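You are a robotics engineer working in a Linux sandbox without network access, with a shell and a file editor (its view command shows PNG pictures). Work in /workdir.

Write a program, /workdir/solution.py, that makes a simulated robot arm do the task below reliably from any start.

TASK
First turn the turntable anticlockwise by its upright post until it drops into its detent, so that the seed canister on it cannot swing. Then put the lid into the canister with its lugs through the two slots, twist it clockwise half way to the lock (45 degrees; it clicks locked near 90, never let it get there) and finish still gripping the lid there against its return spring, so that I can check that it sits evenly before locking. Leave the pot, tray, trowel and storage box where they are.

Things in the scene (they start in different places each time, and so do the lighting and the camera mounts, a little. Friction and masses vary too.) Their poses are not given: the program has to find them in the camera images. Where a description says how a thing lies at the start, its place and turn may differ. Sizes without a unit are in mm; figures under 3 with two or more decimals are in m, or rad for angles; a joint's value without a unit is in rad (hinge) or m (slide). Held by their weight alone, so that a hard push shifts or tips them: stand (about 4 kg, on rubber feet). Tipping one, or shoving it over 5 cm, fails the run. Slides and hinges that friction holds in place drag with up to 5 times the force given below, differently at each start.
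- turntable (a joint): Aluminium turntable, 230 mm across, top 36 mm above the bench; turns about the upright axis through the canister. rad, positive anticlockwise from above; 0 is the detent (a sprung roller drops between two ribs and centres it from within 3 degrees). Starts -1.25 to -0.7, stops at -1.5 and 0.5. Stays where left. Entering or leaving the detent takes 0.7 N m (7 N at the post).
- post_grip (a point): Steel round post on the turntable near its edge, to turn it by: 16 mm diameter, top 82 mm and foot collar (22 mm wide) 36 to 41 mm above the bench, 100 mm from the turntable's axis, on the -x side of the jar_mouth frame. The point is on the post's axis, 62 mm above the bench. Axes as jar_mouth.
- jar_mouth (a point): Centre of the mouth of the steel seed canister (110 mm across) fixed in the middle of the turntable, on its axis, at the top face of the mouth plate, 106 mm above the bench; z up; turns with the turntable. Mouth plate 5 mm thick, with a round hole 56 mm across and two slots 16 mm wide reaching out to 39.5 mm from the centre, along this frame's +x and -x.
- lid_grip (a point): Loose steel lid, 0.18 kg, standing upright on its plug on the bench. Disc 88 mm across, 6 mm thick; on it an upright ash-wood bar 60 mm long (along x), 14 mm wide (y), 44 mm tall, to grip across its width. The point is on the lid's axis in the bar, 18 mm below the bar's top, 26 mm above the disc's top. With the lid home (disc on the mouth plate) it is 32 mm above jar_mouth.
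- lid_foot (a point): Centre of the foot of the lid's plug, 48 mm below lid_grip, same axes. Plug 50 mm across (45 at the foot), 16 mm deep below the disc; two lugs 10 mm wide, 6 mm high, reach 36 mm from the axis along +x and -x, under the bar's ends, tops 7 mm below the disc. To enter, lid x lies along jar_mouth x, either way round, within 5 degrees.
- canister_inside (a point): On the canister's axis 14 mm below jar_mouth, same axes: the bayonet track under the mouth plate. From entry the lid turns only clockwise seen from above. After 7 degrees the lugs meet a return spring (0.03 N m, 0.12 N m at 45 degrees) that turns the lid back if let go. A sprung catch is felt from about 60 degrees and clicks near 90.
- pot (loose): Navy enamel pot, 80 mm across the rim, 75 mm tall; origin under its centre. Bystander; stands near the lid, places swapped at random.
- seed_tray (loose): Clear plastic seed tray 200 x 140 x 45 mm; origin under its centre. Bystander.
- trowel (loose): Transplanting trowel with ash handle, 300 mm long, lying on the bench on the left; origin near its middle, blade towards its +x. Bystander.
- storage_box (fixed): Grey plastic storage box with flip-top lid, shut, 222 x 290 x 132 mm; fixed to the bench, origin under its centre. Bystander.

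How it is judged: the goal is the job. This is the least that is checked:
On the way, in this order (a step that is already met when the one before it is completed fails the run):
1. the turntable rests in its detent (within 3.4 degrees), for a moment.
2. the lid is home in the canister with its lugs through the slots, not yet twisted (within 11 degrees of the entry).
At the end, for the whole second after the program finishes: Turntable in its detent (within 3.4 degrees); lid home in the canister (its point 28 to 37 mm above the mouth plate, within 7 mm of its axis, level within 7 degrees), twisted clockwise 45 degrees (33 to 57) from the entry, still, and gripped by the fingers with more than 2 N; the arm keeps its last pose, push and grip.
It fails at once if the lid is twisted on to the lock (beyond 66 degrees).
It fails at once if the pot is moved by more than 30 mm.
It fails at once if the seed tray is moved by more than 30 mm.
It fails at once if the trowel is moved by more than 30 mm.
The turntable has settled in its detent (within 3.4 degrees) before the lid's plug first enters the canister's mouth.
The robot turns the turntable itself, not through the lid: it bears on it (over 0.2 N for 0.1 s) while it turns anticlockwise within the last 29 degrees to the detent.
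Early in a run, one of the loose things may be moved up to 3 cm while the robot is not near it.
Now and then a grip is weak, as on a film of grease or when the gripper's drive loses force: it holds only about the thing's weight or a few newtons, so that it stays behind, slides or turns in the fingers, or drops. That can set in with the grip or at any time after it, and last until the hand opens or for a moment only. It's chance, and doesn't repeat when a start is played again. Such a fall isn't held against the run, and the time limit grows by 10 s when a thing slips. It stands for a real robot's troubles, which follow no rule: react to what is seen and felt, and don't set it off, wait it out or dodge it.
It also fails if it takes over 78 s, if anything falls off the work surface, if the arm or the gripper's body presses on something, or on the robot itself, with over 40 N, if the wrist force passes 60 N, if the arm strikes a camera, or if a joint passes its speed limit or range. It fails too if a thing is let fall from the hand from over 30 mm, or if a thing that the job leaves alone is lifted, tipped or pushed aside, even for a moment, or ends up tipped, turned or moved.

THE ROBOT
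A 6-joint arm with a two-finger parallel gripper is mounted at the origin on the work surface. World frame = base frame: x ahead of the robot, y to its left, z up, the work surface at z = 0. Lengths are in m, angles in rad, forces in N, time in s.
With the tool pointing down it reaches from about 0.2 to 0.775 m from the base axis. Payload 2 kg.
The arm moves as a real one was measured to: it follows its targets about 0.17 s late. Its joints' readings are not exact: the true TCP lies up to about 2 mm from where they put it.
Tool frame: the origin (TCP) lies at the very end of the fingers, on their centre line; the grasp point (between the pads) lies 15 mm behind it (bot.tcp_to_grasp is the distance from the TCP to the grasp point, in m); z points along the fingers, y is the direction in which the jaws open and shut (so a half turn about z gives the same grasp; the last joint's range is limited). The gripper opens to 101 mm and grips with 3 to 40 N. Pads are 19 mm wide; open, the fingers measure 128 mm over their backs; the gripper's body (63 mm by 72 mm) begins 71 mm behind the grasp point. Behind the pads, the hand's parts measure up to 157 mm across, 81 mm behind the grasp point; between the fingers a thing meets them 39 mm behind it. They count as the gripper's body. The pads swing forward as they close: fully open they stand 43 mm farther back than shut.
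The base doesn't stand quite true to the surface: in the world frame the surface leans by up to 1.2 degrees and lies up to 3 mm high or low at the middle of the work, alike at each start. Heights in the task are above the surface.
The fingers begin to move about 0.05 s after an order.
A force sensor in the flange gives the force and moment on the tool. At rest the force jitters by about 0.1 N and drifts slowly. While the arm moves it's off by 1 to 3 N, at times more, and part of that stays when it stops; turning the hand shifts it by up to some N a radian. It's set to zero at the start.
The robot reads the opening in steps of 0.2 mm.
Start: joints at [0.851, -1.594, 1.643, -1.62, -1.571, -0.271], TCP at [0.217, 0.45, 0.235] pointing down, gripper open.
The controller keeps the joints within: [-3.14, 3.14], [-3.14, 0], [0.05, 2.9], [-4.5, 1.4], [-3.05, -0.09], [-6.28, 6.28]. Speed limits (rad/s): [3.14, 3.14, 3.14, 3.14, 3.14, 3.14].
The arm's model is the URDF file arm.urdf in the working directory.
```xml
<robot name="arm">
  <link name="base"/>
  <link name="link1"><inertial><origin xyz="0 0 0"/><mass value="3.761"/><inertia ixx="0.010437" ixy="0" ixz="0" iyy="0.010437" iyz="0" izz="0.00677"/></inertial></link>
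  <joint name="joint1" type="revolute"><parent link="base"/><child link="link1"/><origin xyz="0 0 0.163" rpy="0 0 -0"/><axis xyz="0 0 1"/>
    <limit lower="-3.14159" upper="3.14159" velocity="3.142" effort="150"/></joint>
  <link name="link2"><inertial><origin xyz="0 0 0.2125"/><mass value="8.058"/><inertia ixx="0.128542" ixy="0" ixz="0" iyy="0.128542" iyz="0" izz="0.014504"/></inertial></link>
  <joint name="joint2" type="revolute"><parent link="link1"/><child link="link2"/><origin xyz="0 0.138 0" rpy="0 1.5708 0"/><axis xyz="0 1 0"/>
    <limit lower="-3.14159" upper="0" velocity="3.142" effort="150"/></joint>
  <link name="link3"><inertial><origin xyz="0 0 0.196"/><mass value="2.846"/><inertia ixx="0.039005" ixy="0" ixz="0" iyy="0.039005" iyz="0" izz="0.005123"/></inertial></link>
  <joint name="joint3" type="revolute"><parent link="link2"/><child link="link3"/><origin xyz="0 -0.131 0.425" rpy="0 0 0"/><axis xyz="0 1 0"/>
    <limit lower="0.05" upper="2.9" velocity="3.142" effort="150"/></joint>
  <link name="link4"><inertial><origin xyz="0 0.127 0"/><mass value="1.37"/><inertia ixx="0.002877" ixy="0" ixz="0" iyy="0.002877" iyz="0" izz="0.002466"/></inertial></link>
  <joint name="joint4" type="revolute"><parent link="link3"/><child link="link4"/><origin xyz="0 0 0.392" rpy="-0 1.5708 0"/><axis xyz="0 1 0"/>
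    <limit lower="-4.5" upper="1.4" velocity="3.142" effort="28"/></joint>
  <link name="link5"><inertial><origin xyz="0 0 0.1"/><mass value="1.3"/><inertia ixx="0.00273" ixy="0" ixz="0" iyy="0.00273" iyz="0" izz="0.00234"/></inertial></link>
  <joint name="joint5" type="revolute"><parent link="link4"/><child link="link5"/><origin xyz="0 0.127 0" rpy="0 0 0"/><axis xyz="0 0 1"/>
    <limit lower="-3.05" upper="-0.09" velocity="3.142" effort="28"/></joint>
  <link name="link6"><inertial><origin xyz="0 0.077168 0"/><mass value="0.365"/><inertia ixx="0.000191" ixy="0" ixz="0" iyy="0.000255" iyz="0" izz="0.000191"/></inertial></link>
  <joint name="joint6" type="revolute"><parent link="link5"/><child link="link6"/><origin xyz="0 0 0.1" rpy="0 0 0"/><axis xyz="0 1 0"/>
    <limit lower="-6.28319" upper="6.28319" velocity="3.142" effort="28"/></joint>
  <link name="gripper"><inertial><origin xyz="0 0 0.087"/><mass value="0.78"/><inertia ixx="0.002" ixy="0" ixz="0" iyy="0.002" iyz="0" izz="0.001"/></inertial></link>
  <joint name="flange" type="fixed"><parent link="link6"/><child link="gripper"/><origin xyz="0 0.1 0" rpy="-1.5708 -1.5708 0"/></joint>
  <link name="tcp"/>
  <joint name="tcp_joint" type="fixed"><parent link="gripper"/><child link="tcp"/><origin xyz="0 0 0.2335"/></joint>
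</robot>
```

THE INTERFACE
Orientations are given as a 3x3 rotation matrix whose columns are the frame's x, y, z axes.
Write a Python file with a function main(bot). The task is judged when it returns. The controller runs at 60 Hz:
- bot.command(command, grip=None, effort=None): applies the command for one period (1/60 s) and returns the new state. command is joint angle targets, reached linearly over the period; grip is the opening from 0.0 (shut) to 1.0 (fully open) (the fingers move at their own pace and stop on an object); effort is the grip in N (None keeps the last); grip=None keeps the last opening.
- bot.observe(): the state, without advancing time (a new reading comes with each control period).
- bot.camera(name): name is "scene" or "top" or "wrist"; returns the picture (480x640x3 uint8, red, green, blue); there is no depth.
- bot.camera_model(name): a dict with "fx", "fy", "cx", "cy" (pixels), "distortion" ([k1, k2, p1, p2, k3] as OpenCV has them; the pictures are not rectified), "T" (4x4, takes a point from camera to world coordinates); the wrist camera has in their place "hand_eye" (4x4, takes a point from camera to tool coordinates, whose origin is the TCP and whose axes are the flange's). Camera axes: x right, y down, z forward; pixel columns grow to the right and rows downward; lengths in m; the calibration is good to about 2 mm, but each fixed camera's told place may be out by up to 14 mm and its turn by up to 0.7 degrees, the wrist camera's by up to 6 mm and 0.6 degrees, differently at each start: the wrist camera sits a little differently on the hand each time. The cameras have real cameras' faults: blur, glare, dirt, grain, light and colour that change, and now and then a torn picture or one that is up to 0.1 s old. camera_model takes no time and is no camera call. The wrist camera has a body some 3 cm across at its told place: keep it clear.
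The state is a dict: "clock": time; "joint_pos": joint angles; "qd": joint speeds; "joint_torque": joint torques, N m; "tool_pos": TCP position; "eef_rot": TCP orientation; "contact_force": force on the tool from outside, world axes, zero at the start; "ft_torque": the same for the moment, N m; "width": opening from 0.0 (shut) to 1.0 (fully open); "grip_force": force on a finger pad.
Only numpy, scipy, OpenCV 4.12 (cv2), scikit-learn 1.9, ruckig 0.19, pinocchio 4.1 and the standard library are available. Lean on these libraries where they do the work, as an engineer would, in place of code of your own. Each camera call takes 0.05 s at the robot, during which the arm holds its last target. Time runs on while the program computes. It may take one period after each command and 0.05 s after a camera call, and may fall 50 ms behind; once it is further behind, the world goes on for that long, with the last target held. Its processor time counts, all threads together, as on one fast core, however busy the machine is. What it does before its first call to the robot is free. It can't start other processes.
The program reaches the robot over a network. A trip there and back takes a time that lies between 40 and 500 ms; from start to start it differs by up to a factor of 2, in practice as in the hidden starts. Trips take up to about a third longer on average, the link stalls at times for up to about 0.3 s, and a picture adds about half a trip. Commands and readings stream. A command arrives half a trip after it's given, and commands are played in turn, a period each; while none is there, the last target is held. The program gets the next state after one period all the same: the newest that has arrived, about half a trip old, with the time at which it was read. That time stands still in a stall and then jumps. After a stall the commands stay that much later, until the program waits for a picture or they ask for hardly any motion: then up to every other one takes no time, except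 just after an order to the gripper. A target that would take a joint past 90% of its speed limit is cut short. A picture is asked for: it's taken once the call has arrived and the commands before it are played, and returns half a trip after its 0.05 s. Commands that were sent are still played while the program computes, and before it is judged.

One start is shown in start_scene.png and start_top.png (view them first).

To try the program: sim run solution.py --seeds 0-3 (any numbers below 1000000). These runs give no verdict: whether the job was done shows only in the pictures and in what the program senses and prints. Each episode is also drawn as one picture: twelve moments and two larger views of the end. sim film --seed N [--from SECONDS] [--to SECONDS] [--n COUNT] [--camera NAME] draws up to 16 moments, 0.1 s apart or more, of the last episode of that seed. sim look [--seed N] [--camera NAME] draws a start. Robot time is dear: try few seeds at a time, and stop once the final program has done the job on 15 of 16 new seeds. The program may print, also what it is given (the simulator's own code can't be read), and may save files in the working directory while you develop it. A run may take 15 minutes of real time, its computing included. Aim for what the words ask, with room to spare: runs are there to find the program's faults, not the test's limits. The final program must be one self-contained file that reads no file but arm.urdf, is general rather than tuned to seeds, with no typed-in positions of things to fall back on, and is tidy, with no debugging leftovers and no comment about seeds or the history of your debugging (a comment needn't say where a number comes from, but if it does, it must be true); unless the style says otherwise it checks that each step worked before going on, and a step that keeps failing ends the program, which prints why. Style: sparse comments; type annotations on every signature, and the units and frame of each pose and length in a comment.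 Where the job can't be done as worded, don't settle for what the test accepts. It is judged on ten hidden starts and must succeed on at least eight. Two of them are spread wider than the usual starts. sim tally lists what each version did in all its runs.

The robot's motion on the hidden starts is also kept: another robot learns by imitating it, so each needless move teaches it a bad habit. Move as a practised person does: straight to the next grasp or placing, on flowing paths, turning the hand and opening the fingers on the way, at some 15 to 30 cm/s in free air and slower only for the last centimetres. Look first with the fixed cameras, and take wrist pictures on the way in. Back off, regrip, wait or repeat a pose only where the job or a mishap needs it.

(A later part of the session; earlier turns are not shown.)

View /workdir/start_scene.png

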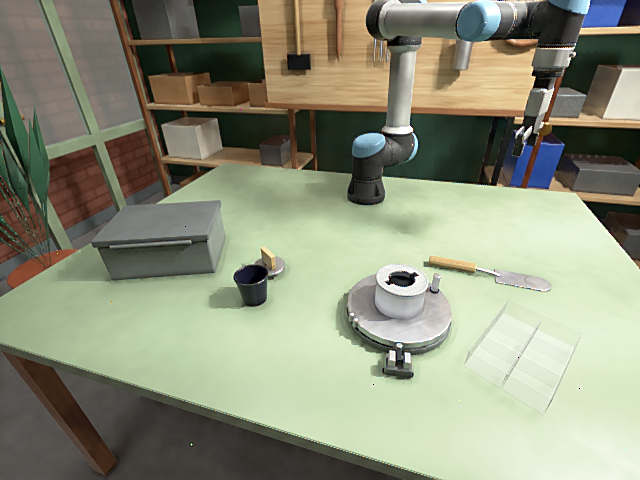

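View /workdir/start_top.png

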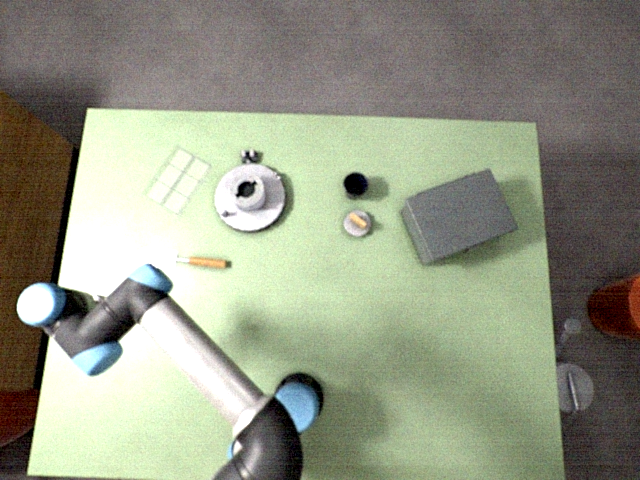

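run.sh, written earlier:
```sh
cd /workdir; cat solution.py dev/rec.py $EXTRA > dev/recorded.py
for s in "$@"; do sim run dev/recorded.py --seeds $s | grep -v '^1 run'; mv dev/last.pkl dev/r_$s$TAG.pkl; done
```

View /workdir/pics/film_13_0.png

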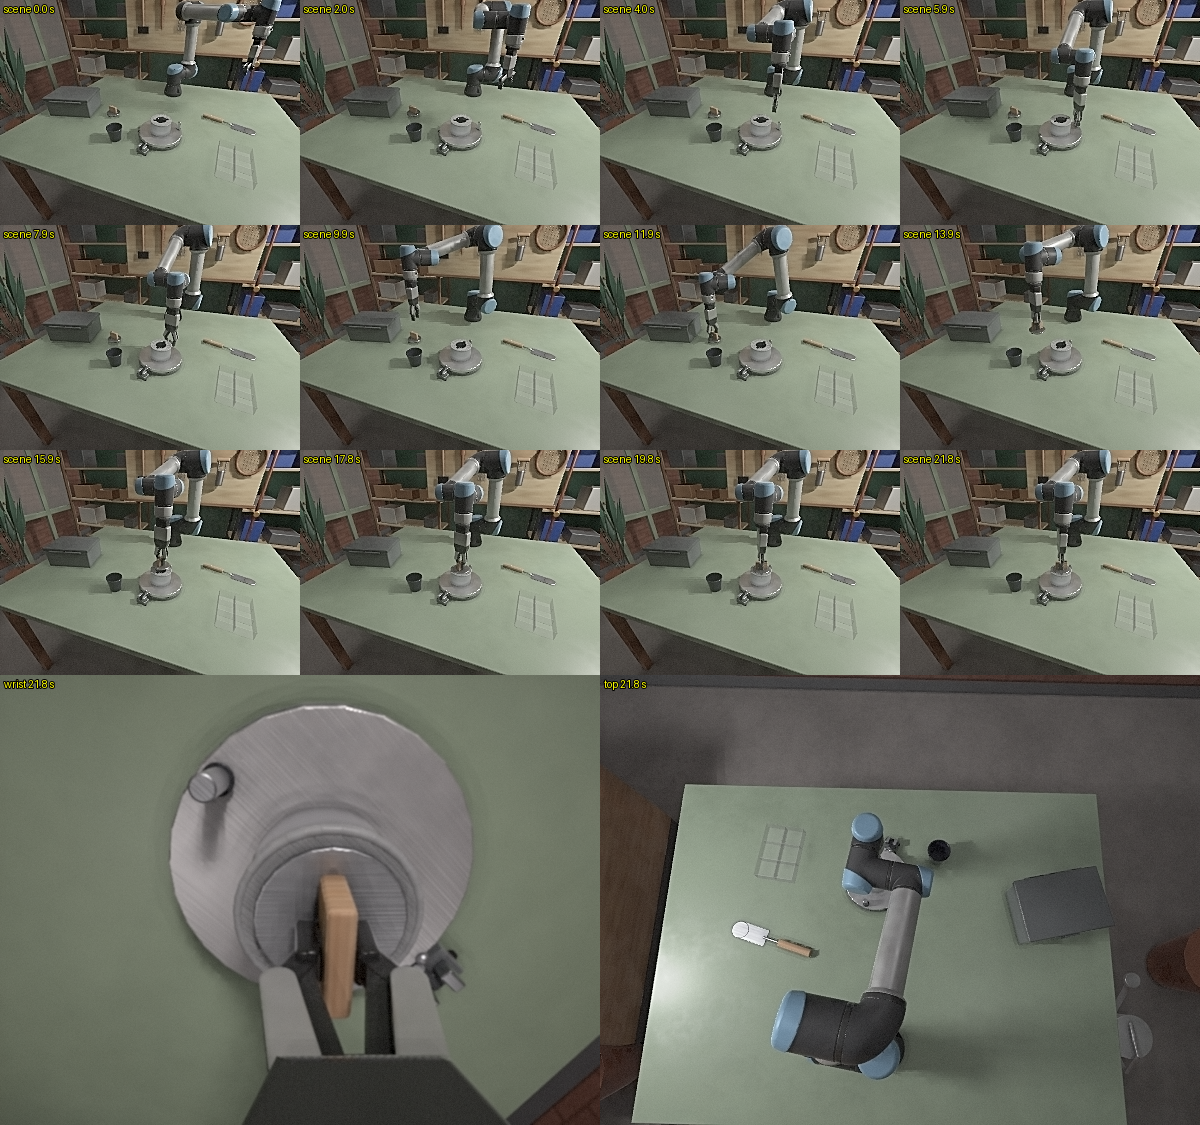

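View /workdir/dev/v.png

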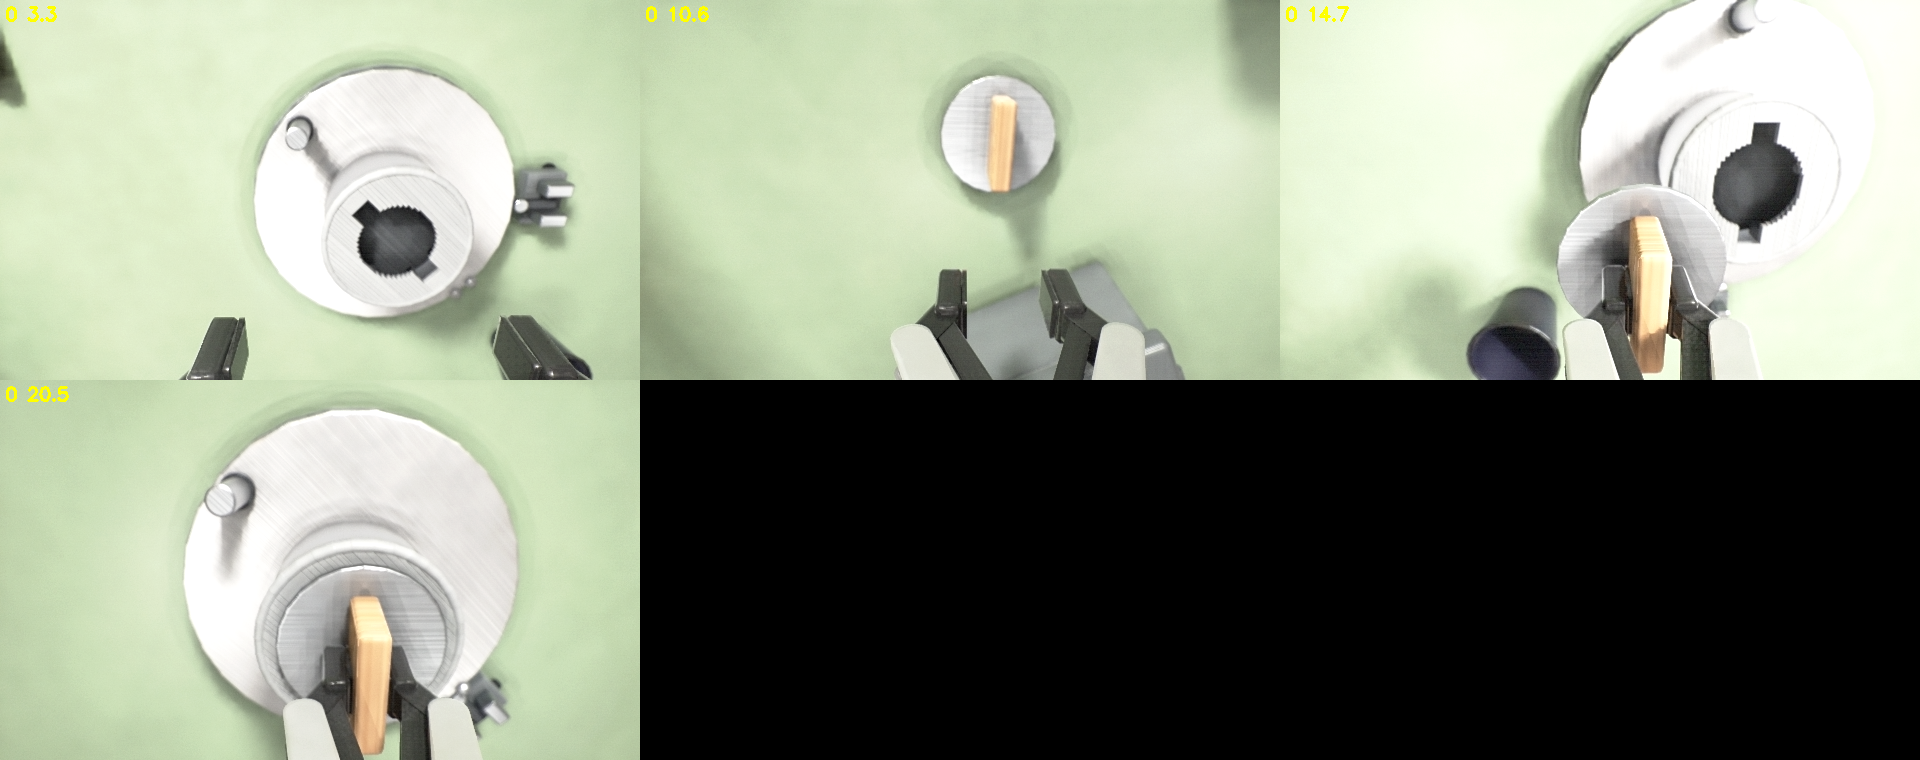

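```bash
cd /workdir; python3 - <<'E'
s=open('solution.py').read()
s=s[:s.index("    def close_on(")]
s+='''    def swing(self, hand: Callable[[float], Array], *legs: tuple[float, float]) -> None:
        """Follow a hand pose that depends on the heading; each leg is a heading and a rate (rad/s)."""
        yaws = np.array([self.target[3]] + [yaw for yaw, _ in legs])
        durations = np.abs(np.diff(yaws)) / [rate for _, rate in legs] + PERIOD
        path = np.array([hand(yaw) for yaw in smooth_path(yaws[:, None], durations)[:, 0]])
        fading = np.clip(1 - np.arange(len(path)) / 15, 0, 1)[:, None]
        self.follow(path + fading * (self.target - path[0]))

    def brake(self) -> None:
        self.follow(self.target + np.cumsum(np.linspace(1, 0, 12))[:, None] * self.stride)

    def arrived(self) -> bool:
        """Whether the readings show the arm at rest close to its target."""
        tool = self.tool(self.states[-1])
        return bool(np.abs(self.recent("qd")).max() < 0.006
                    and np.linalg.norm(tool[:3, 3] - self.target[:3]) < 0.004
                    and abs(nearest(heading(tool) - self.target[3], 0)) < 0.01)

    def gripping(self, width: float) -> bool:
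        """Whether the pads press as ordered on something about `width` (m) across."""
        return abs(self.opening() - width) < 0.002 and self.recent("grip_force") > 0.55 * self.effort

    def release(self) -> None:
        self.grip(APPROACH_OPENING, self.effort)
        if not self.hold(2.5, lambda: self.opening() > 0.024):
            raise StepFailed("the fingers do not open")

    def close_on(self, width: float, effort: float) -> bool:
        """Grip something `width` (m) across, afresh if the grip is weak; ends open on a miss."""
        for _ in range(TRIES):
            self.grip(0, effort)
            self.hold(2.0, lambda: self.opening() < width + 0.002)
            if self.hold(0.6, lambda: self.gripping(width)):
                return True
            missed = abs(self.opening() - width) > 0.004
            self.release()
            if missed:
                break
            print("The grip is weak: gripping afresh.")
        return False


class Cameras:
    """Takes the pictures and keeps the wrist camera's calibration."""

    def __init__(self, bot: Any, arm: Arm) -> None:
        self.bot, self.arm = bot, arm
        self.model = bot.camera_model("wrist")
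        self.hand_eye = np.array(self.model["hand_eye"])  # camera pose in the tool frame
        self.bench_colour = np.ones(3)

    def fixed(self) -> list[View]:
        models = {name: self.bot.camera_model(name) for name in ("top", "scene")}
        return [View(self.bot.camera(name), model, np.linalg.inv(BENCH) @ model["T"])
                for name, model in models.items()]

    def calibrate(self) -> None:
        """Find how the wrist camera sits from the outline of the open hand."""
        to_camera = np.linalg.inv(self.hand_eye)
        edges = np.array([place(to_camera, HAND_EDGES[0]), HAND_EDGES[1] @ to_camera[:3, :3].T])
        steps = np.linspace(-0.008, 0.008, 17)
        for _ in range(TRIES):
            view = View(self.bot.camera("wrist"), self.model, np.eye(4))
            guess = best_shift(view, np.eye(4), edges, lattice(steps, steps, steps[2::3]))
            shift, match = fit_edges(view, guess, edges, (0.008,) * 6)
            if match > GOOD_MATCH:
                self.hand_eye = self.hand_eye @ np.linalg.inv(shift)
                self.bench_colour = np.median(view.image[:280:4, ::4], axis=(0, 1))
                return
        raise StepFailed("the wrist camera cannot make out the fingers")

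    def tool(self, view: View) -> Array:
        """The tool pose from which a wrist view was taken."""
        return view.camera @ np.linalg.inv(self.hand_eye)

    def wrist(self) -> View:
        self.arm.hold(0.4)  # the arm lags, and the picture may be stale
        picture = self.bot.camera("wrist")
        self.arm.states.append(self.bot.observe())
        return View(picture, self.model, Arm.tool(self.arm.states[-1]) @ self.hand_eye)

    def without_hand(self, view: View) -> View:
        half = self.arm.opening() / 2
        back = 0.043 * (2 * half / FULL_OPENING) ** 3
        tips = lattice((0.011,), (-half - 0.016, half + 0.016), (0.002 - back,))  # m, tool frame
        links = lattice((0.011,), (-half - 0.034, half + 0.034), (-0.03 - back, -0.12))
        view.hide(place(self.tool(view), np.vstack([tips, links])))
        return view

    def held_lid(self) -> tuple[View, Array]:
        """A wrist view and the lid_grip pose of the lid in the fingers."""
        for _ in range(TRIES):
            view = self.wrist()
            if self.arm.opening() < EMPTY_OPENING:
                raise Mishap("the lid slipped from the fingers")
            centred = self.tool(view) @ pose((0, 0, -self.bot.tcp_to_grasp)) @ POINT_DOWN
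            lid, match = fit_held_lid(view, centred)
            if match > GOOD_MATCH:
                return view, lid
        raise StepFailed("cannot make out the lid in the fingers")


# ---------------------------------------------------------------- the job

def felt_detent(states: Sequence[dict[str, Any]], stop: float) -> bool:
    """Whether the push on the post fell off, as past a rib, just before the hand's last heading."""
    pushes = []  # N along the post's travel
    for state in states:
        tool = Arm.tool(state)
        if abs(nearest(heading(tool) - stop, 0)) < 0.22 and state["grip_force"] > 0.5 * POST_EFFORT:
            pushes.append(np.dot(state["contact_force"], tool[:3, 1]))
    if len(pushes) < 20:
        return False
    push = uniform_filter1d(pushes, 3)
    return bool(np.max(np.maximum.accumulate(push) - push) > 5)


class Job:
    """The steps of the job, and what is known of the scene."""

    def __init__(self, bot: Any) -> None:
        self.arm = Arm(bot)
        self.cameras = Cameras(bot, self.arm)
        self.pad_depth = float(bot.tcp_to_grasp)  # m
        self.jar, self.lid = self.survey()  # poses of jar_mouth and lid_grip
        self.detent = heading(self.jar)  # heading of jar_mouth in the detent
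        self.lid_place = self.lid[:3, 3].copy()  # lid_grip where the lid can stand

    def survey(self) -> tuple[Array, Array]:
        for _ in range(TRIES):
            views = self.cameras.fixed()
            (jar, jar_match), (lid, lid_match) = rough_jar(*views), rough_lid(*views)
            if jar_match > 0.3 and lid_match > 0.2:
                return jar, lid
        raise StepFailed("the fixed cameras do not show the turntable and the lid")

    def travel(self, goal: Array) -> None:
        """Go to a hand pose over the tops of all things."""
        start = self.arm.target
        self.arm.move((hand_at(start, max(start[2], TRAVEL_HEIGHT), start[3]), FAST), (goal, FAST))

    def descend(self, goal: Array) -> None:
        self.arm.move((raised(goal, 0.078), FAST), (raised(goal, 0.015), NEAR), (goal, 2 * SLOW))

    def table_angle(self) -> float:
        return nearest(heading(self.jar) - self.detent, 0)

    def measure_table(self, expected: float) -> None:
        """Find the turntable and its detent from above; `expected` is its likely angle."""
        yaw = nearest(self.detent + 1.65, self.arm.target[3])
        for ahead, left in ((0.02, 0.035), (0.0, 0.02), (-0.02, -0.02)):
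            self.travel(hand_at(self.jar[:3, 3], SURVEY_HEIGHT, yaw, ahead, left))
            view = self.cameras.without_hand(self.cameras.wrist())
            jar, match = fit_jar(view, self.jar[:3, 3], self.detent + expected)
            detent, strength = fit_detent(view, jar, self.detent)
            if match > GOOD_MATCH and strength > 0.2:
                self.jar, self.detent = jar, detent
                return
        raise StepFailed("cannot make out the turntable and its detent")

    def swing_post(self) -> bool:
        """Take the post round to the detent and let go; True if it was felt to drop in."""
        def at_post(yaw: float) -> Array:
            height = self.jar[2, 3] - MOUTH_HEIGHT + POST_GRIP_HEIGHT - self.pad_depth
            return hand_at(self.jar[:3, 3], height, yaw, POST_CIRCLE)

        arm = self.arm
        start = nearest(heading(self.jar) + np.pi, arm.target[3])
        stop = start - self.table_angle()
        arm.grip(APPROACH_OPENING, POST_EFFORT)
        self.descend(at_post(start))
        if not arm.close_on(POST_WIDTH, POST_EFFORT):
            return False
        first = len(arm.states)
        arm.swing(at_post, (stop - np.clip(stop - start, -0.15, 0.15), TABLE_TURN), (stop, DETENT_TURN))
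        arm.hold(0.2)
        firm = arm.gripping(POST_WIDTH)
        arm.release()
        return firm and felt_detent(arm.states[first:], stop)

    def turn_table(self) -> None:
        self.measure_table(-0.7)
        for _ in range(TRIES):
            print(f"Turning the turntable from {np.degrees(self.table_angle()):.1f} degrees.")
            if self.swing_post():
                return
            print("The detent was not felt: looking.")
            self.arm.move((hand_at(self.arm.target, TRAVEL_HEIGHT, self.arm.target[3]), FAST))
            self.arm.grip(FULL_OPENING, POST_EFFORT)
            self.measure_table(-0.4)
            if abs(self.table_angle()) < DETENT_TOLERANCE:
                return
        raise StepFailed("the turntable does not drop into its detent")

    def find_lid(self) -> None:
        """Find the loose lid from above, where it was last known or else where the fixed cameras see it."""
        for attempt, height in enumerate((TRAVEL_HEIGHT, SURVEY_HEIGHT, SEARCH_HEIGHT)):
            if attempt == 2:
                rough, match = rough_lid(*self.cameras.fixed())
                self.lid = rough if match > 0.15 else self.lid
            near = self.lid[:3, 3]
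            if np.linalg.norm(near[:2] - self.jar[:2, 3]) < 0.16:
                height = SEARCH_HEIGHT  # it may stand on the canister
            yaw = nearest(heading(self.lid), self.arm.target[3], np.pi)
            self.travel(hand_at(near, height, yaw, -0.035))
            view = self.cameras.without_hand(self.cameras.wrist())
            for fit in (fit_standing_lid, fit_fallen_lid):
                lid, match = fit(view, near, self.cameras.bench_colour)
                if match > GOOD_MATCH:
                    self.lid = lid
                    return
        raise StepFailed("cannot find the lid lying with its bar up")

    def grip_lid(self) -> Array:
        """Hand pose with the grasp point at lid_grip."""
        yaw = nearest(heading(self.lid), self.arm.target[3], np.pi)
        return hand_at(self.lid[:3, 3], self.lid[2, 3] - self.pad_depth, yaw)

    def pick_lid(self) -> None:
        self.find_lid()
        self.descend(self.grip_lid())
        if not self.arm.close_on(BAR_WIDTH, CARRY_EFFORT):
            raise Mishap("the fingers missed the lid's bar")

    def carry(self, *legs: tuple[Array, float], until: Callable[[], bool] = bool) -> bool:
        """Move with the lid in the fingers; True if the condition cut the move short."""
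        cut = self.arm.move(*legs, until=lambda: self.arm.opening() < EMPTY_OPENING or until())
        if self.arm.opening() < EMPTY_OPENING:
            self.arm.brake()
            raise Mishap("the lid slipped from the fingers")
        return cut

    def sight_mouth(self) -> Array:
        """Bring the lid beside the mouth and measure both; gives the hand pose that seats the lid."""
        arm, axis = self.arm, self.jar[:3, 3]
        yaw = nearest(self.detent, arm.target[3], np.pi)
        side = np.copysign(1, np.dot(arm.target[:2] - axis[:2], (-np.sin(yaw), np.cos(yaw))))
        for ahead, left in ((-0.03, 0.075), (-0.05, 0.06), (-0.07, 0.03)):
            clear = hand_at(arm.target, max(arm.target[2], CARRY_HEIGHT - 0.005), arm.target[3])
            self.carry((clear, FAST), (hand_at(axis, CARRY_HEIGHT, yaw, ahead, side * left), FAST))
            view, lid = self.cameras.held_lid()
            view.hide(place(lid, arc(DISC_RADIUS + 0.004, (0, 0, -DISC_DEPTH - 0.002), 24)[0]))
            jar, match = fit_jar(self.cameras.without_hand(view), axis, self.detent)
            if match > GOOD_MATCH:
                self.jar = jar
                held = np.linalg.inv(self.cameras.tool(view) @ POINT_DOWN) @ lid
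                foot = place(held, -FOOT_DEPTH * UP[None])[0]  # m ahead of, left of and above the TCP
                height = jar[2, 3] + HOME_HEIGHT - FOOT_DEPTH - foot[2]
                return hand_at(jar[:3, 3], height, nearest(heading(jar), yaw, np.pi), -foot[0], -foot[1])
        raise StepFailed("cannot make out the canister's mouth")

    def lid_is_home(self) -> bool:
        """Check by sight that the lid in the fingers sits evenly on the mouth plate."""
        _, self.lid = self.cameras.held_lid()
        seat = np.linalg.inv(self.jar) @ self.lid
        return bool(abs(seat[2, 3] - HOME_HEIGHT) < 0.004 and np.hypot(*seat[:2, 3]) < 0.006
                    and seat[2, 2] > np.cos(0.09))

    def regrip(self) -> None:
        """Let go of the seated lid and grip it afresh."""
        self.arm.release()
        self.arm.move((self.grip_lid(), SLOW))
        if not self.arm.close_on(BAR_WIDTH, TWIST_EFFORT):
            raise Mishap("the fingers missed the lid's bar")

    def insert_lid(self) -> float:
        """Seat the lid; gives the TCP height (m) at which it rests lightly on the mouth plate."""
        def push() -> float:
            return float(arm.recent("contact_force", 6)[2] - hanging)

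        arm = self.arm
        for _ in range(TRIES):
            home = self.sight_mouth()
            if abs(self.table_angle()) > DETENT_TOLERANCE:
                self.put_lid_back()
                self.turn_table()
                raise Mishap("the turntable was out of its detent")
            hanging = arm.recent("contact_force", 8)[2]
            self.carry((raised(home, 0.036), NEAR), (raised(home, 0.004), SLOW),
                       (raised(home, -0.002), CREEP), until=lambda: push() > 14)
            arm.hold(1.5, arm.arrived)
            proud = Arm.tool(arm.states[-1])[2, 3] - home[2]
            print(f"Lid pressed down with {push():.1f} N, {1000 * proud:+.1f} mm from home.")
            if push() > 2 and abs(proud) < 0.0025 and push() < 14 or self.lid_is_home():
                return arm.target[2] + (push() - SEAT_PUSH) / STIFFNESS
        raise StepFailed("the lid does not go into the canister")

    def put_lid_back(self) -> None:
        self.lid = upright(self.lid_place, self.arm.target[3])
        down = self.grip_lid()
        self.carry((hand_at(down, CARRY_HEIGHT, down[3]), FAST), (raised(down, 0.03), NEAR), (down, SLOW))
        self.arm.hold(0.3)
        self.arm.release()

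    def twist_lid(self, height: float) -> None:
        """Twist the seated lid half way to the lock with the TCP at a height (m), and keep it there."""
        def turned(yaw: float) -> Array:
            return hand_at(self.jar[:3, 3], height, yaw, *offset[:2])

        arm = self.arm
        entry = nearest(heading(self.jar), arm.target[3], np.pi)
        for _ in range(TRIES):
            offset = (arm.target[:3] - self.jar[:3, 3]) @ upright(UP, arm.target[3])[:3, :3]
            arm.grip(0, TWIST_EFFORT)
            arm.swing(turned, (entry - TWIST, LID_TURN))
            home = self.lid_is_home()
            twist = nearest(heading(self.jar) - heading(self.lid), TWIST, np.pi)
            arm.hold(0.1)
            if home and abs(twist - TWIST) < 0.09 and arm.gripping(BAR_WIDTH):
                print(f"Done: holding the lid twisted {np.degrees(twist):.1f} degrees, "
                      f"{1000 * (self.lid[2, 3] - self.jar[2, 3] - HOME_HEIGHT):+.1f} mm from home, "
                      f"with {arm.recent('grip_force'):.0f} N; "
                      f"turntable at {np.degrees(self.table_angle()):+.1f} degrees.")
                return
            print("The twist did not hold: turning back.")
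            arm.swing(turned, (entry, LID_TURN))
            if self.lid_is_home():
                self.regrip()
                height = arm.target[2]
            else:
                height = self.insert_lid()
        raise StepFailed("the lid does not stay twisted in the fingers")

    def last_held(self) -> Array:
        """The lid_grip pose at the last reading with the bar between the pads."""
        for state in reversed(self.arm.states):
            if state["grip_force"] > 0 and state["width"] * FULL_OPENING > EMPTY_OPENING:
                return Arm.tool(state) @ POINT_DOWN
        return self.lid

    def run(self) -> None:
        self.cameras.calibrate()
        self.turn_table()
        for _ in range(TRIES + 1):
            try:
                self.pick_lid()
                self.twist_lid(self.insert_lid())
                return
            except Mishap as mishap:
                print(f"Fetching the lid again: {mishap}.")
                if self.arm.opening() < EMPTY_OPENING:
                    self.lid = self.last_held()
                    self.arm.grip(APPROACH_OPENING, CARRY_EFFORT)
        raise StepFailed("the lid could not be fitted")


def main(bot: Any) -> None:
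    try:
        Job(bot).run()
    except StepFailed as failure:
        print(f"Stopped: {failure}.")
'''
def rep(a,b):
    global s
    assert s.count(a)==1,a
    s=s.replace(a,b)
rep('''    """A step of the job did not work."""
''','''    """A step keeps failing, and the job ends."""


class Mishap(Exception):
    """The lid has to be fetched again."""
''')
rep("0.036, 0.106, 0.062, 0.082","0.036, 0.106, 0.065, 0.082")
rep("0.0436, 0.0265","0.0434, 0.0265")
rep('''SURVEY_HEIGHT, TRAVEL_HEIGHT, CARRY_HEIGHT = 0.19, 0.15, 0.17
APPROACH_OPENING = 0.036
FAST, NEAR, SLOW, CREEP = 0.27, 0.15, 0.05, 0.008''','''TRAVEL_HEIGHT, CARRY_HEIGHT, SURVEY_HEIGHT, SEARCH_HEIGHT = 0.15, 0.17, 0.19, 0.24
APPROACH_OPENING, EMPTY_OPENING, POST_WIDTH = 0.036, 0.009, 0.016
FAST, NEAR, SLOW, CREEP = 0.27, 0.15, 0.05, 0.02''')
rep('''18.0, 18.0, 35.0  # N
TWIST = np.radians(45)
''','''15.0, 18.0, 30.0  # N
SEAT_PUSH = 4.0  # N, the lid's weight included
STIFFNESS = 4000.0  # N/m of the arm pressing down
TWIST, DETENT_TOLERANCE = np.radians(45), np.radians(3)
GOOD_MATCH = 0.5
''')
rep('''        self.target = np.r_[tool[:3, 3], heading(tool)]  # hand pose
''','''        self.target = np.r_[tool[:3, 3], heading(tool)]  # hand pose
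        self.stride = np.zeros(4)  # its change over the last period
        self.effort = POST_EFFORT
''')
rep("        self.target = np.array(target)\n","        self.target, self.stride = np.array(target), target - self.target\n")
rep("effort: float | None = None) -> None:","effort: float) -> None:")
rep('''the fingers."""
        self.states.append''','''the fingers."""
        self.effort = effort
        self.states.append''')
rep('''def arc(radius''','''def raised(hand: Array, by: float) -> Array:
    return hand + (0, 0, by, 0)


def arc(radius''')
rep('''        return np.r_[np.sum((moved - targets) * normals, axis=1)[found & seen], change]
''','''        return np.sum((moved - targets) * normals, axis=1)[found & seen]

    def costs(change: Array) -> Array:
        miss = misses(change)
        return np.r_[miss / (1 + (miss / 0.8) ** 2) ** 0.3, change]
''')
rep('least_squares(misses, change, loss="soft_l1", f_scale=0.6, ftol=1e-3, max_nfev=12)','least_squares(costs, change, ftol=1e-3, max_nfev=12)')
rep("misses(change)[:-6]","misses(change)")
rep('''def fit_lid(view''','''def fit_standing_lid(view''')
rep("of the loose lid near a point","of the lid standing on the bench near a point")
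rep("near - 0.14, near + 0.14","near - 0.18, near + 0.18")
rep("(0.01, 0.01, 0.001, 0.005, 0.005, 0.2))\n",'''(0.01, 0.01, 0.002, 0.005, 0.005, 0.2))


def fit_fallen_lid(view: View, near: Array, bench_colour: Array) -> tuple[Array, float]:
    """The lid_grip pose of a lid that leans on or lies on something near a point, and its match."""
    grid = bench_grid(near - 0.18, near + 0.18, 0.002) + 0.07 * UP
    wood = woodness(view.colours(grid), bench_colour) * view.sees(view.project(grid)) > 0.5
    count, labels = cv2.connectedComponents(wood.astype(np.uint8))
    blobs = [grid[labels == k].mean(0) for k in np.flatnonzero(np.bincount(labels.ravel()) > 120) if k]
    if not blobs:
        return np.eye(4), 0.0
    sight = min(blobs, key=lambda blob: np.linalg.norm(blob[:2] - near[:2])) - view.camera[:3, 3]
    leans = lattice(*[np.linspace(-0.75, 0.75, 9)] * 2)
    turns = np.array([pose(turn=lean) for lean in leans if np.linalg.norm(lean) < 0.8])
    yaws = np.array([upright(0.004 * UP, yaw) for yaw in np.arange(0, np.pi, 0.13)])
    spots = np.array([pose(view.camera[:3, 3] + sight * (height - view.camera[2, 3]) / sight[2])
                      for height in np.arange(0.035, 0.16, 0.012)])
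    frames = (spots[:, None, None] @ turns[:, None] @ yaws).reshape(-1, 4, 4)
    score = (woodness(view.colours(place(frames, BAR_POINTS)), bench_colour).mean(1) ** 2
             * np.abs(contrast(view, frames, LID_EDGES[:, ::2], 2.5)).mean((1, 2)))
    return max((fit_edges(view, frame, LID_EDGES, (0.01, 0.01, 0.01, 0.2, 0.2, 0.2))
                for frame in frames[np.argsort(score)[-8:]]), key=lambda fit: fit[1])
''')
rep('''        index = np.clip(pixels, 0, np.array(self.clear.shape[::-1]) - 1).astype(int)
        return pixels, normals, self.clear[index[..., 1], index[..., 0]] > 0
''','''        return pixels, normals, self.sees(pixels)
''')
rep('''    def outline(''','''    def sees(self, pixels: Array) -> Array:
        index = np.clip(pixels, 0, np.array(self.clear.shape[::-1]) - 1).astype(int)
        return self.clear[index[..., 1], index[..., 0]] > 0

    def outline(''')
a=s.index("def survey(top");b=s.index("# ---------------------------------------------------------------- motion")
s=s[:a]+'''def blend(points: Array, scores: Array) -> Array:
    """Mean of the top and the scene camera's points; the steeper view counts for more."""
    return np.average(points, 0, (3, 1) * scores ** 2 + 1e-9)


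def rough_jar(top: View, scene: View) -> tuple[Array, float]:
    """Rough pose that jar_mouth will have in the detent, and its score."""
    axes, scores = agreed_peaks(WORK_AREA, [jar_score(view, WORK_AREA) for view in (top, scene)])
    # From above, the detent's block is a dark spot just outside the turntable's rim.
    rim = np.array([arc(r, axes[0] + 0.025 * UP, 360)[0] for r in np.linspace(0.135, 0.165, 8)])
    light = np.log(top.colours(rim)[..., 1] + 10).mean(0)
    block, beside = (uniform_filter1d(light, degrees, mode="wrap") for degrees in (17, 7))
    darkness = np.minimum(np.roll(beside, 15), np.roll(beside, -15)) - block
    detent = np.radians(np.argmax(darkness) + 0.5)
    return upright(blend(axes, scores) + MOUTH_HEIGHT * UP, detent), float(scores.mean())


def rough_lid(top: View, scene: View) -> tuple[Array, float]:
    """Rough lid_grip pose of the lid standing on the bench, and its score."""
    colours = [np.median(view.colours(WORK_AREA[::4, ::4]), axis=(0, 1)) for view in (top, scene)]
    feet, scores = agreed_peaks(WORK_AREA, [lid_score(view, WORK_AREA, colour)
                                            for view, colour in zip((top, scene), colours)])
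    yaw = heading(bar_pose(top, feet[0] + FOOT_DEPTH * UP, colours[0]))
    return upright(blend(feet, scores) + FOOT_DEPTH * UP, yaw), float(scores.mean())


'''+s[b:]
rep("TOOL_TRIM = pose(turn=(0, 0, 0.022))\n","TOOL_TRIM = pose(turn=(0, 0, 0.022))\nWORK_AREA = bench_grid((0.16, -0.6), (0.9, 0.56), 0.004)\n")
open('solution.py','w').write(s)
s=open('dev/rec.py').read()
rep("_main=main",'''_fits=[];_R=[];_fe=fit_edges;_fd=fit_detent;_pr=print
def print(*a): _pr('[%.1f]'%(_R[0].b.observe()['clock']),*a)
def fit_edges(view,guess,edges,spread):
    T,m=_fe(view,guess,edges,spread);px,_,seen=view.outline(T,edges);st=_R[0].pics[-1][2];_fits.append((st['clock'],px,seen))
    n='jar' if edges is JAR_EDGES else 'lid' if edges is LID_EDGES else 'held' if edges is HELD_LID_EDGES else 'hand'
    S=np.linalg.inv(Arm.tool(st)@POINT_DOWN)@T if n=='held' else T
    print('  ',n,(S[:3,3]*1e3).round(1),'yaw %.1f'%np.degrees(heading(S)),'tilt',np.degrees(S[:2,2]).round(1),'m %.2f'%m);return T,m
def fit_detent(*a):
    r=_fd(*a);print('   detent %.1f rough %.1f c %.2f'%(np.degrees(r[0]),np.degrees(a[2]),r[1]));return r
_main=main''')
rep("    r=_Rec(bot)\n","    r=_Rec(bot);_R.append(r)\n");rep("log=r.log,","log=r.log,fits=_fits,")
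open('dev/rec.py','w').write(s)
E
bash dev/run.sh 1 2 3 5 6 7
```

```text
seed 1: ran (21.17 s, 0.14 s of it while the program computed)
  peaks (forces smoothed over 0.04 s; joint_speed as a share of its limit): {'wrist_N': 10.5, 'joint_speed': 0.42}
  printed:
    [0.4]    hand [-3.6  2.2 -1.4] yaw 0.0 tilt [-0.2  0. ] m 0.99
    [2.6]    jar [483.3 219.6 105.4] yaw -43.4 tilt [ 0.  -0.1] m 0.87
    [2.6]    detent 18.4 rough 17.5 c 0.84
    [2.6] Turning the turntable from -61.7 degrees.
    [10.1]    lid [ 607.4 -320.2   43.6] yaw 42.3 tilt [ 0.2 -0. ] m 0.81
    [14.9]    held [-0.3 -0.2 13. ] yaw -0.0 tilt [-3.9  0. ] m 0.86
    [14.9]    jar [482.3 220.5 105.6] yaw 18.8 tilt [-0.1 -0.3] m 0.87
    [17.1] Lid pressed down with 0.2 N, -2.0 mm from home.
    [17.6]    held [-2.  -0.4 11.6] yaw 0.0 tilt [-2.2  0. ] m 0.93
    [19.7]    held [-0.5 -0.3 13.9] yaw -0.0 tilt [0.8 0. ] m 0.90
    [19.8] Done: holding the lid twisted 45.0 degrees, -1.8 mm from home, with 31 N; turntable at +0.4 degrees.
seed 1 drawn, picture: /workdir/pics/film_14_1.png
seed 2: ran (20.84 s, 0.13 s of it while the program computed)
  peaks (forces smoothed over 0.04 s; joint_speed as a share of its limit): {'wrist_N': 13.8, 'joint_speed': 0.35}
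  printed:
    [0.6]    hand [-0.3  4.9  1.3] yaw 0.4 tilt [ 0.4 -0.4] m 0.90
    [3.5]    jar [567.3  43.2 104.5] yaw -69.0 tilt [0.1 0.4] m 0.83
    [3.5]    detent -16.5 rough -23.5 c 0.71
    [3.5] Turning the turntable from -52.5 degrees.
    [10.6]    lid [ 672.8 -249.    45. ] yaw -15.8 tilt [0.  0.3] m 0.81
    [14.5]    held [ 2.  -0.1 13.9] yaw -0.0 tilt [ 3.  -0.1] m 0.73
    [14.5]    jar [568.3  43.8 105. ] yaw -16.1 tilt [-0.3  0.3] m 0.80
    [16.6] Lid pressed down with 14.3 N, -1.0 mm from home.
    [17.2]    held [ 0.9 -0.2 14.5] yaw -0.0 tilt [-0.8 -0. ] m 0.89
    [19.4]    held [ 0.9 -0.  15.4] yaw 0.0 tilt [-2.  0.] m 0.93
    [19.5] Done: holding the lid twisted 45.0 degrees, +1.8 mm from home, with 26 N; turntable at +0.3 degrees.
seed 2 drawn, picture: /workdir/pics/film_15_2.png
seed 3: ran (46.56 s, 0.26 s of it while the program computed)
  peaks (forces smoothed over 0.04 s; joint_speed as a share of its limit): {'wrist_N': 36.46, 'joint_speed': 0.52}
  printed:
    [0.5]    hand [-0.3  1.6 -3.2] yaw -0.1 tilt [ 0.1 -0.6] m 0.90
    [3.2]    jar [602.2 130.8 104.7] yaw -65.6 tilt [-0.   0.4] m 0.83
    [3.2]    detent 3.2 rough -3.5 c 0.63
    [3.2] Turning the turntable from -68.8 degrees.
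    [10.3]    lid [ 376.4 -203.2   42.8] yaw -51.6 tilt [0.1 0.4] m 0.71
    [14.8]    held [ 2.5  0.  18.3] yaw -0.0 tilt [ 2.2 -0.1] m 0.85
    [14.9]    jar [603.2 132.2 104.9] yaw 3.9 tilt [-0.1  0.2] m 0.81
    [17.1] Lid pressed down with 36.3 N, +1.2 mm from home.
    [17.7]    held [ 2.6 -0.  18.3] yaw -0.0 tilt [ 1.9 -0.1] m 0.82
    [19.8]    held [ 2.1 -0.1 16.4] yaw -0.1 tilt [ 2.2 -0.2] m 0.92
    [19.9] The twist did not hold: turning back.
    [22.0]    held [ 2.8  0.2 18.1] yaw 0.0 tilt [2. 0.] m 0.89
    [23.4]    held [ 2.2  0.6 14.7] yaw -0.0 tilt [ 0.2 -0. ] m 0.75
    [23.4]    jar [603.3 132.4 106. ] yaw -5.8 tilt [-0.5  0. ] m 0.81
    [30.2]    jar [601.1 129.2 104.7] yaw -5.6 tilt [-0.   0.2] m 0.74
    [30.2]    detent 3.9 rough 3.2 c 0.57
    [30.2] Turning the turntable from -9.5 degrees.
    [33.9] Fetching the lid again: the turntable was out of its detent.
    [36.5]    lid [ 404.8 -207.1   45.2] yaw 3.4 tilt [-0.3  0.2] m 0.74
    [40.8]    held [ 0.6  0.5 12.5] yaw -0.0 tilt [ 1.3 -0.1] m 0.76
    [40.8]    jar [603.1 132.2 104.9] yaw 3.8 tilt [-0.2  0.2] m 0.80
    [43.0] Lid pressed down with 2.8 N, -1.8 mm from home.
    [45.1]    held [ 1.7 -0.4 14.1] yaw -0.0 tilt [ 2.2 -0.1] m 0.89
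    [45.2] Done: holding the lid twisted 45.0 degrees, -0.1 mm from home, with 27 N; turntable at -0.0 degrees.
seed 3 drawn, picture: /workdir/pics/film_16_3.png
seed 5: ran (21.71 s, 0.09 s of it while the program computed)
  peaks (forces smoothed over 0.04 s; joint_speed as a share of its limit): {'wrist_N': 15.15, 'joint_speed': 0.28}
  printed:
    [0.7]    hand [-1.6 -4.3  1.4] yaw 0.3 tilt [ 1.  -0.2] m 0.89
    [2.8]    jar [462.5 234.4 105.4] yaw -78.9 tilt [ 0.7 -0.1] m 0.87
    [2.8]    detent -8.6 rough -15.5 c 0.60
    [2.8] Turning the turntable from -70.3 degrees.
    [11.0]    lid [ 530.7 -373.9   43.5] yaw -50.4 tilt [0.3 0.1] m 0.68
    [16.0]    held [ 1.6  0.8 14. ] yaw 0.0 tilt [-0.3  0. ] m 0.72
    [16.0]    jar [463.4 233.1 105.6] yaw -8.3 tilt [-0.1  0.7] m 0.77
    [18.1] Lid pressed down with 3.6 N, -1.7 mm from home.
    [20.2]    held [ 1.2  0.1 15. ] yaw -0.0 tilt [ 1.  -0.1] m 0.83
    [20.4] Done: holding the lid twisted 45.0 degrees, -1.1 mm from home, with 30 N; turntable at +0.3 degrees.
seed 5 drawn, picture: /workdir/pics/film_17_5.png
seed 6: ran (20.27 s, 0.14 s of it while the program computed)
  peaks (forces smoothed over 0.04 s; joint_speed as a share of its limit): {'wrist_N': 16.18, 'joint_speed': 0.4}
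  printed:
    [0.5]    hand [ 1.5  1.5 -5.1] yaw -0.2 tilt [ 0.1 -0.2] m 0.90
    [3.1]    jar [555.8  96.5 103.8] yaw -45.3 tilt [-0.1  0.2] m 0.79
    [3.1]    detent -5.2 rough -9.5 c 0.75
    [3.1] Turning the turntable from -40.1 degrees.
    [10.1]    lid [ 555.3 -296.7   43. ] yaw -27.6 tilt [0.1 0.3] m 0.88
    [14.4]    held [ 0.2 -0.5 14. ] yaw -0.0 tilt [-0.6 -0. ] m 0.85
    [14.4]    jar [556.9  99.  104.1] yaw -5.0 tilt [-0.1  0.3] m 0.83
    [16.7] Lid pressed down with 8.9 N, -1.2 mm from home.
    [18.8]    held [-0.2  0.  11.5] yaw -0.0 tilt [ 0.4 -0. ] m 0.93
    [18.9] Done: holding the lid twisted 45.0 degrees, -3.4 mm from home, with 26 N; turntable at +0.2 degrees.
seed 6 drawn, picture: /workdir/pics/film_18_6.png
seed 7: stopped at 3.95 s: the force at the wrist passed 60 N (3.95 s, 0.09 s of it while the program computed)
  peaks (forces smoothed over 0.04 s; joint_speed as a share of its limit): {'wrist_N': 61.05, 'joint_speed': 0.28}
  printed:
    [0.5]    hand [-3.  1. -2.] yaw -0.3 tilt [ 0.4 -0.2] m 0.95
    [2.8]    jar [497.3 183.3 104.5] yaw -73.0 tilt [-0.   0.4] m 0.85
    [2.8]    detent -11.2 rough -15.5 c 0.65
    [2.8] Turning the turntable from -61.8 degrees.
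seed 7 drawn, picture: /workdir/pics/film_19_7.png
mv: cannot stat 'dev/last.pkl': No such file or directory
```

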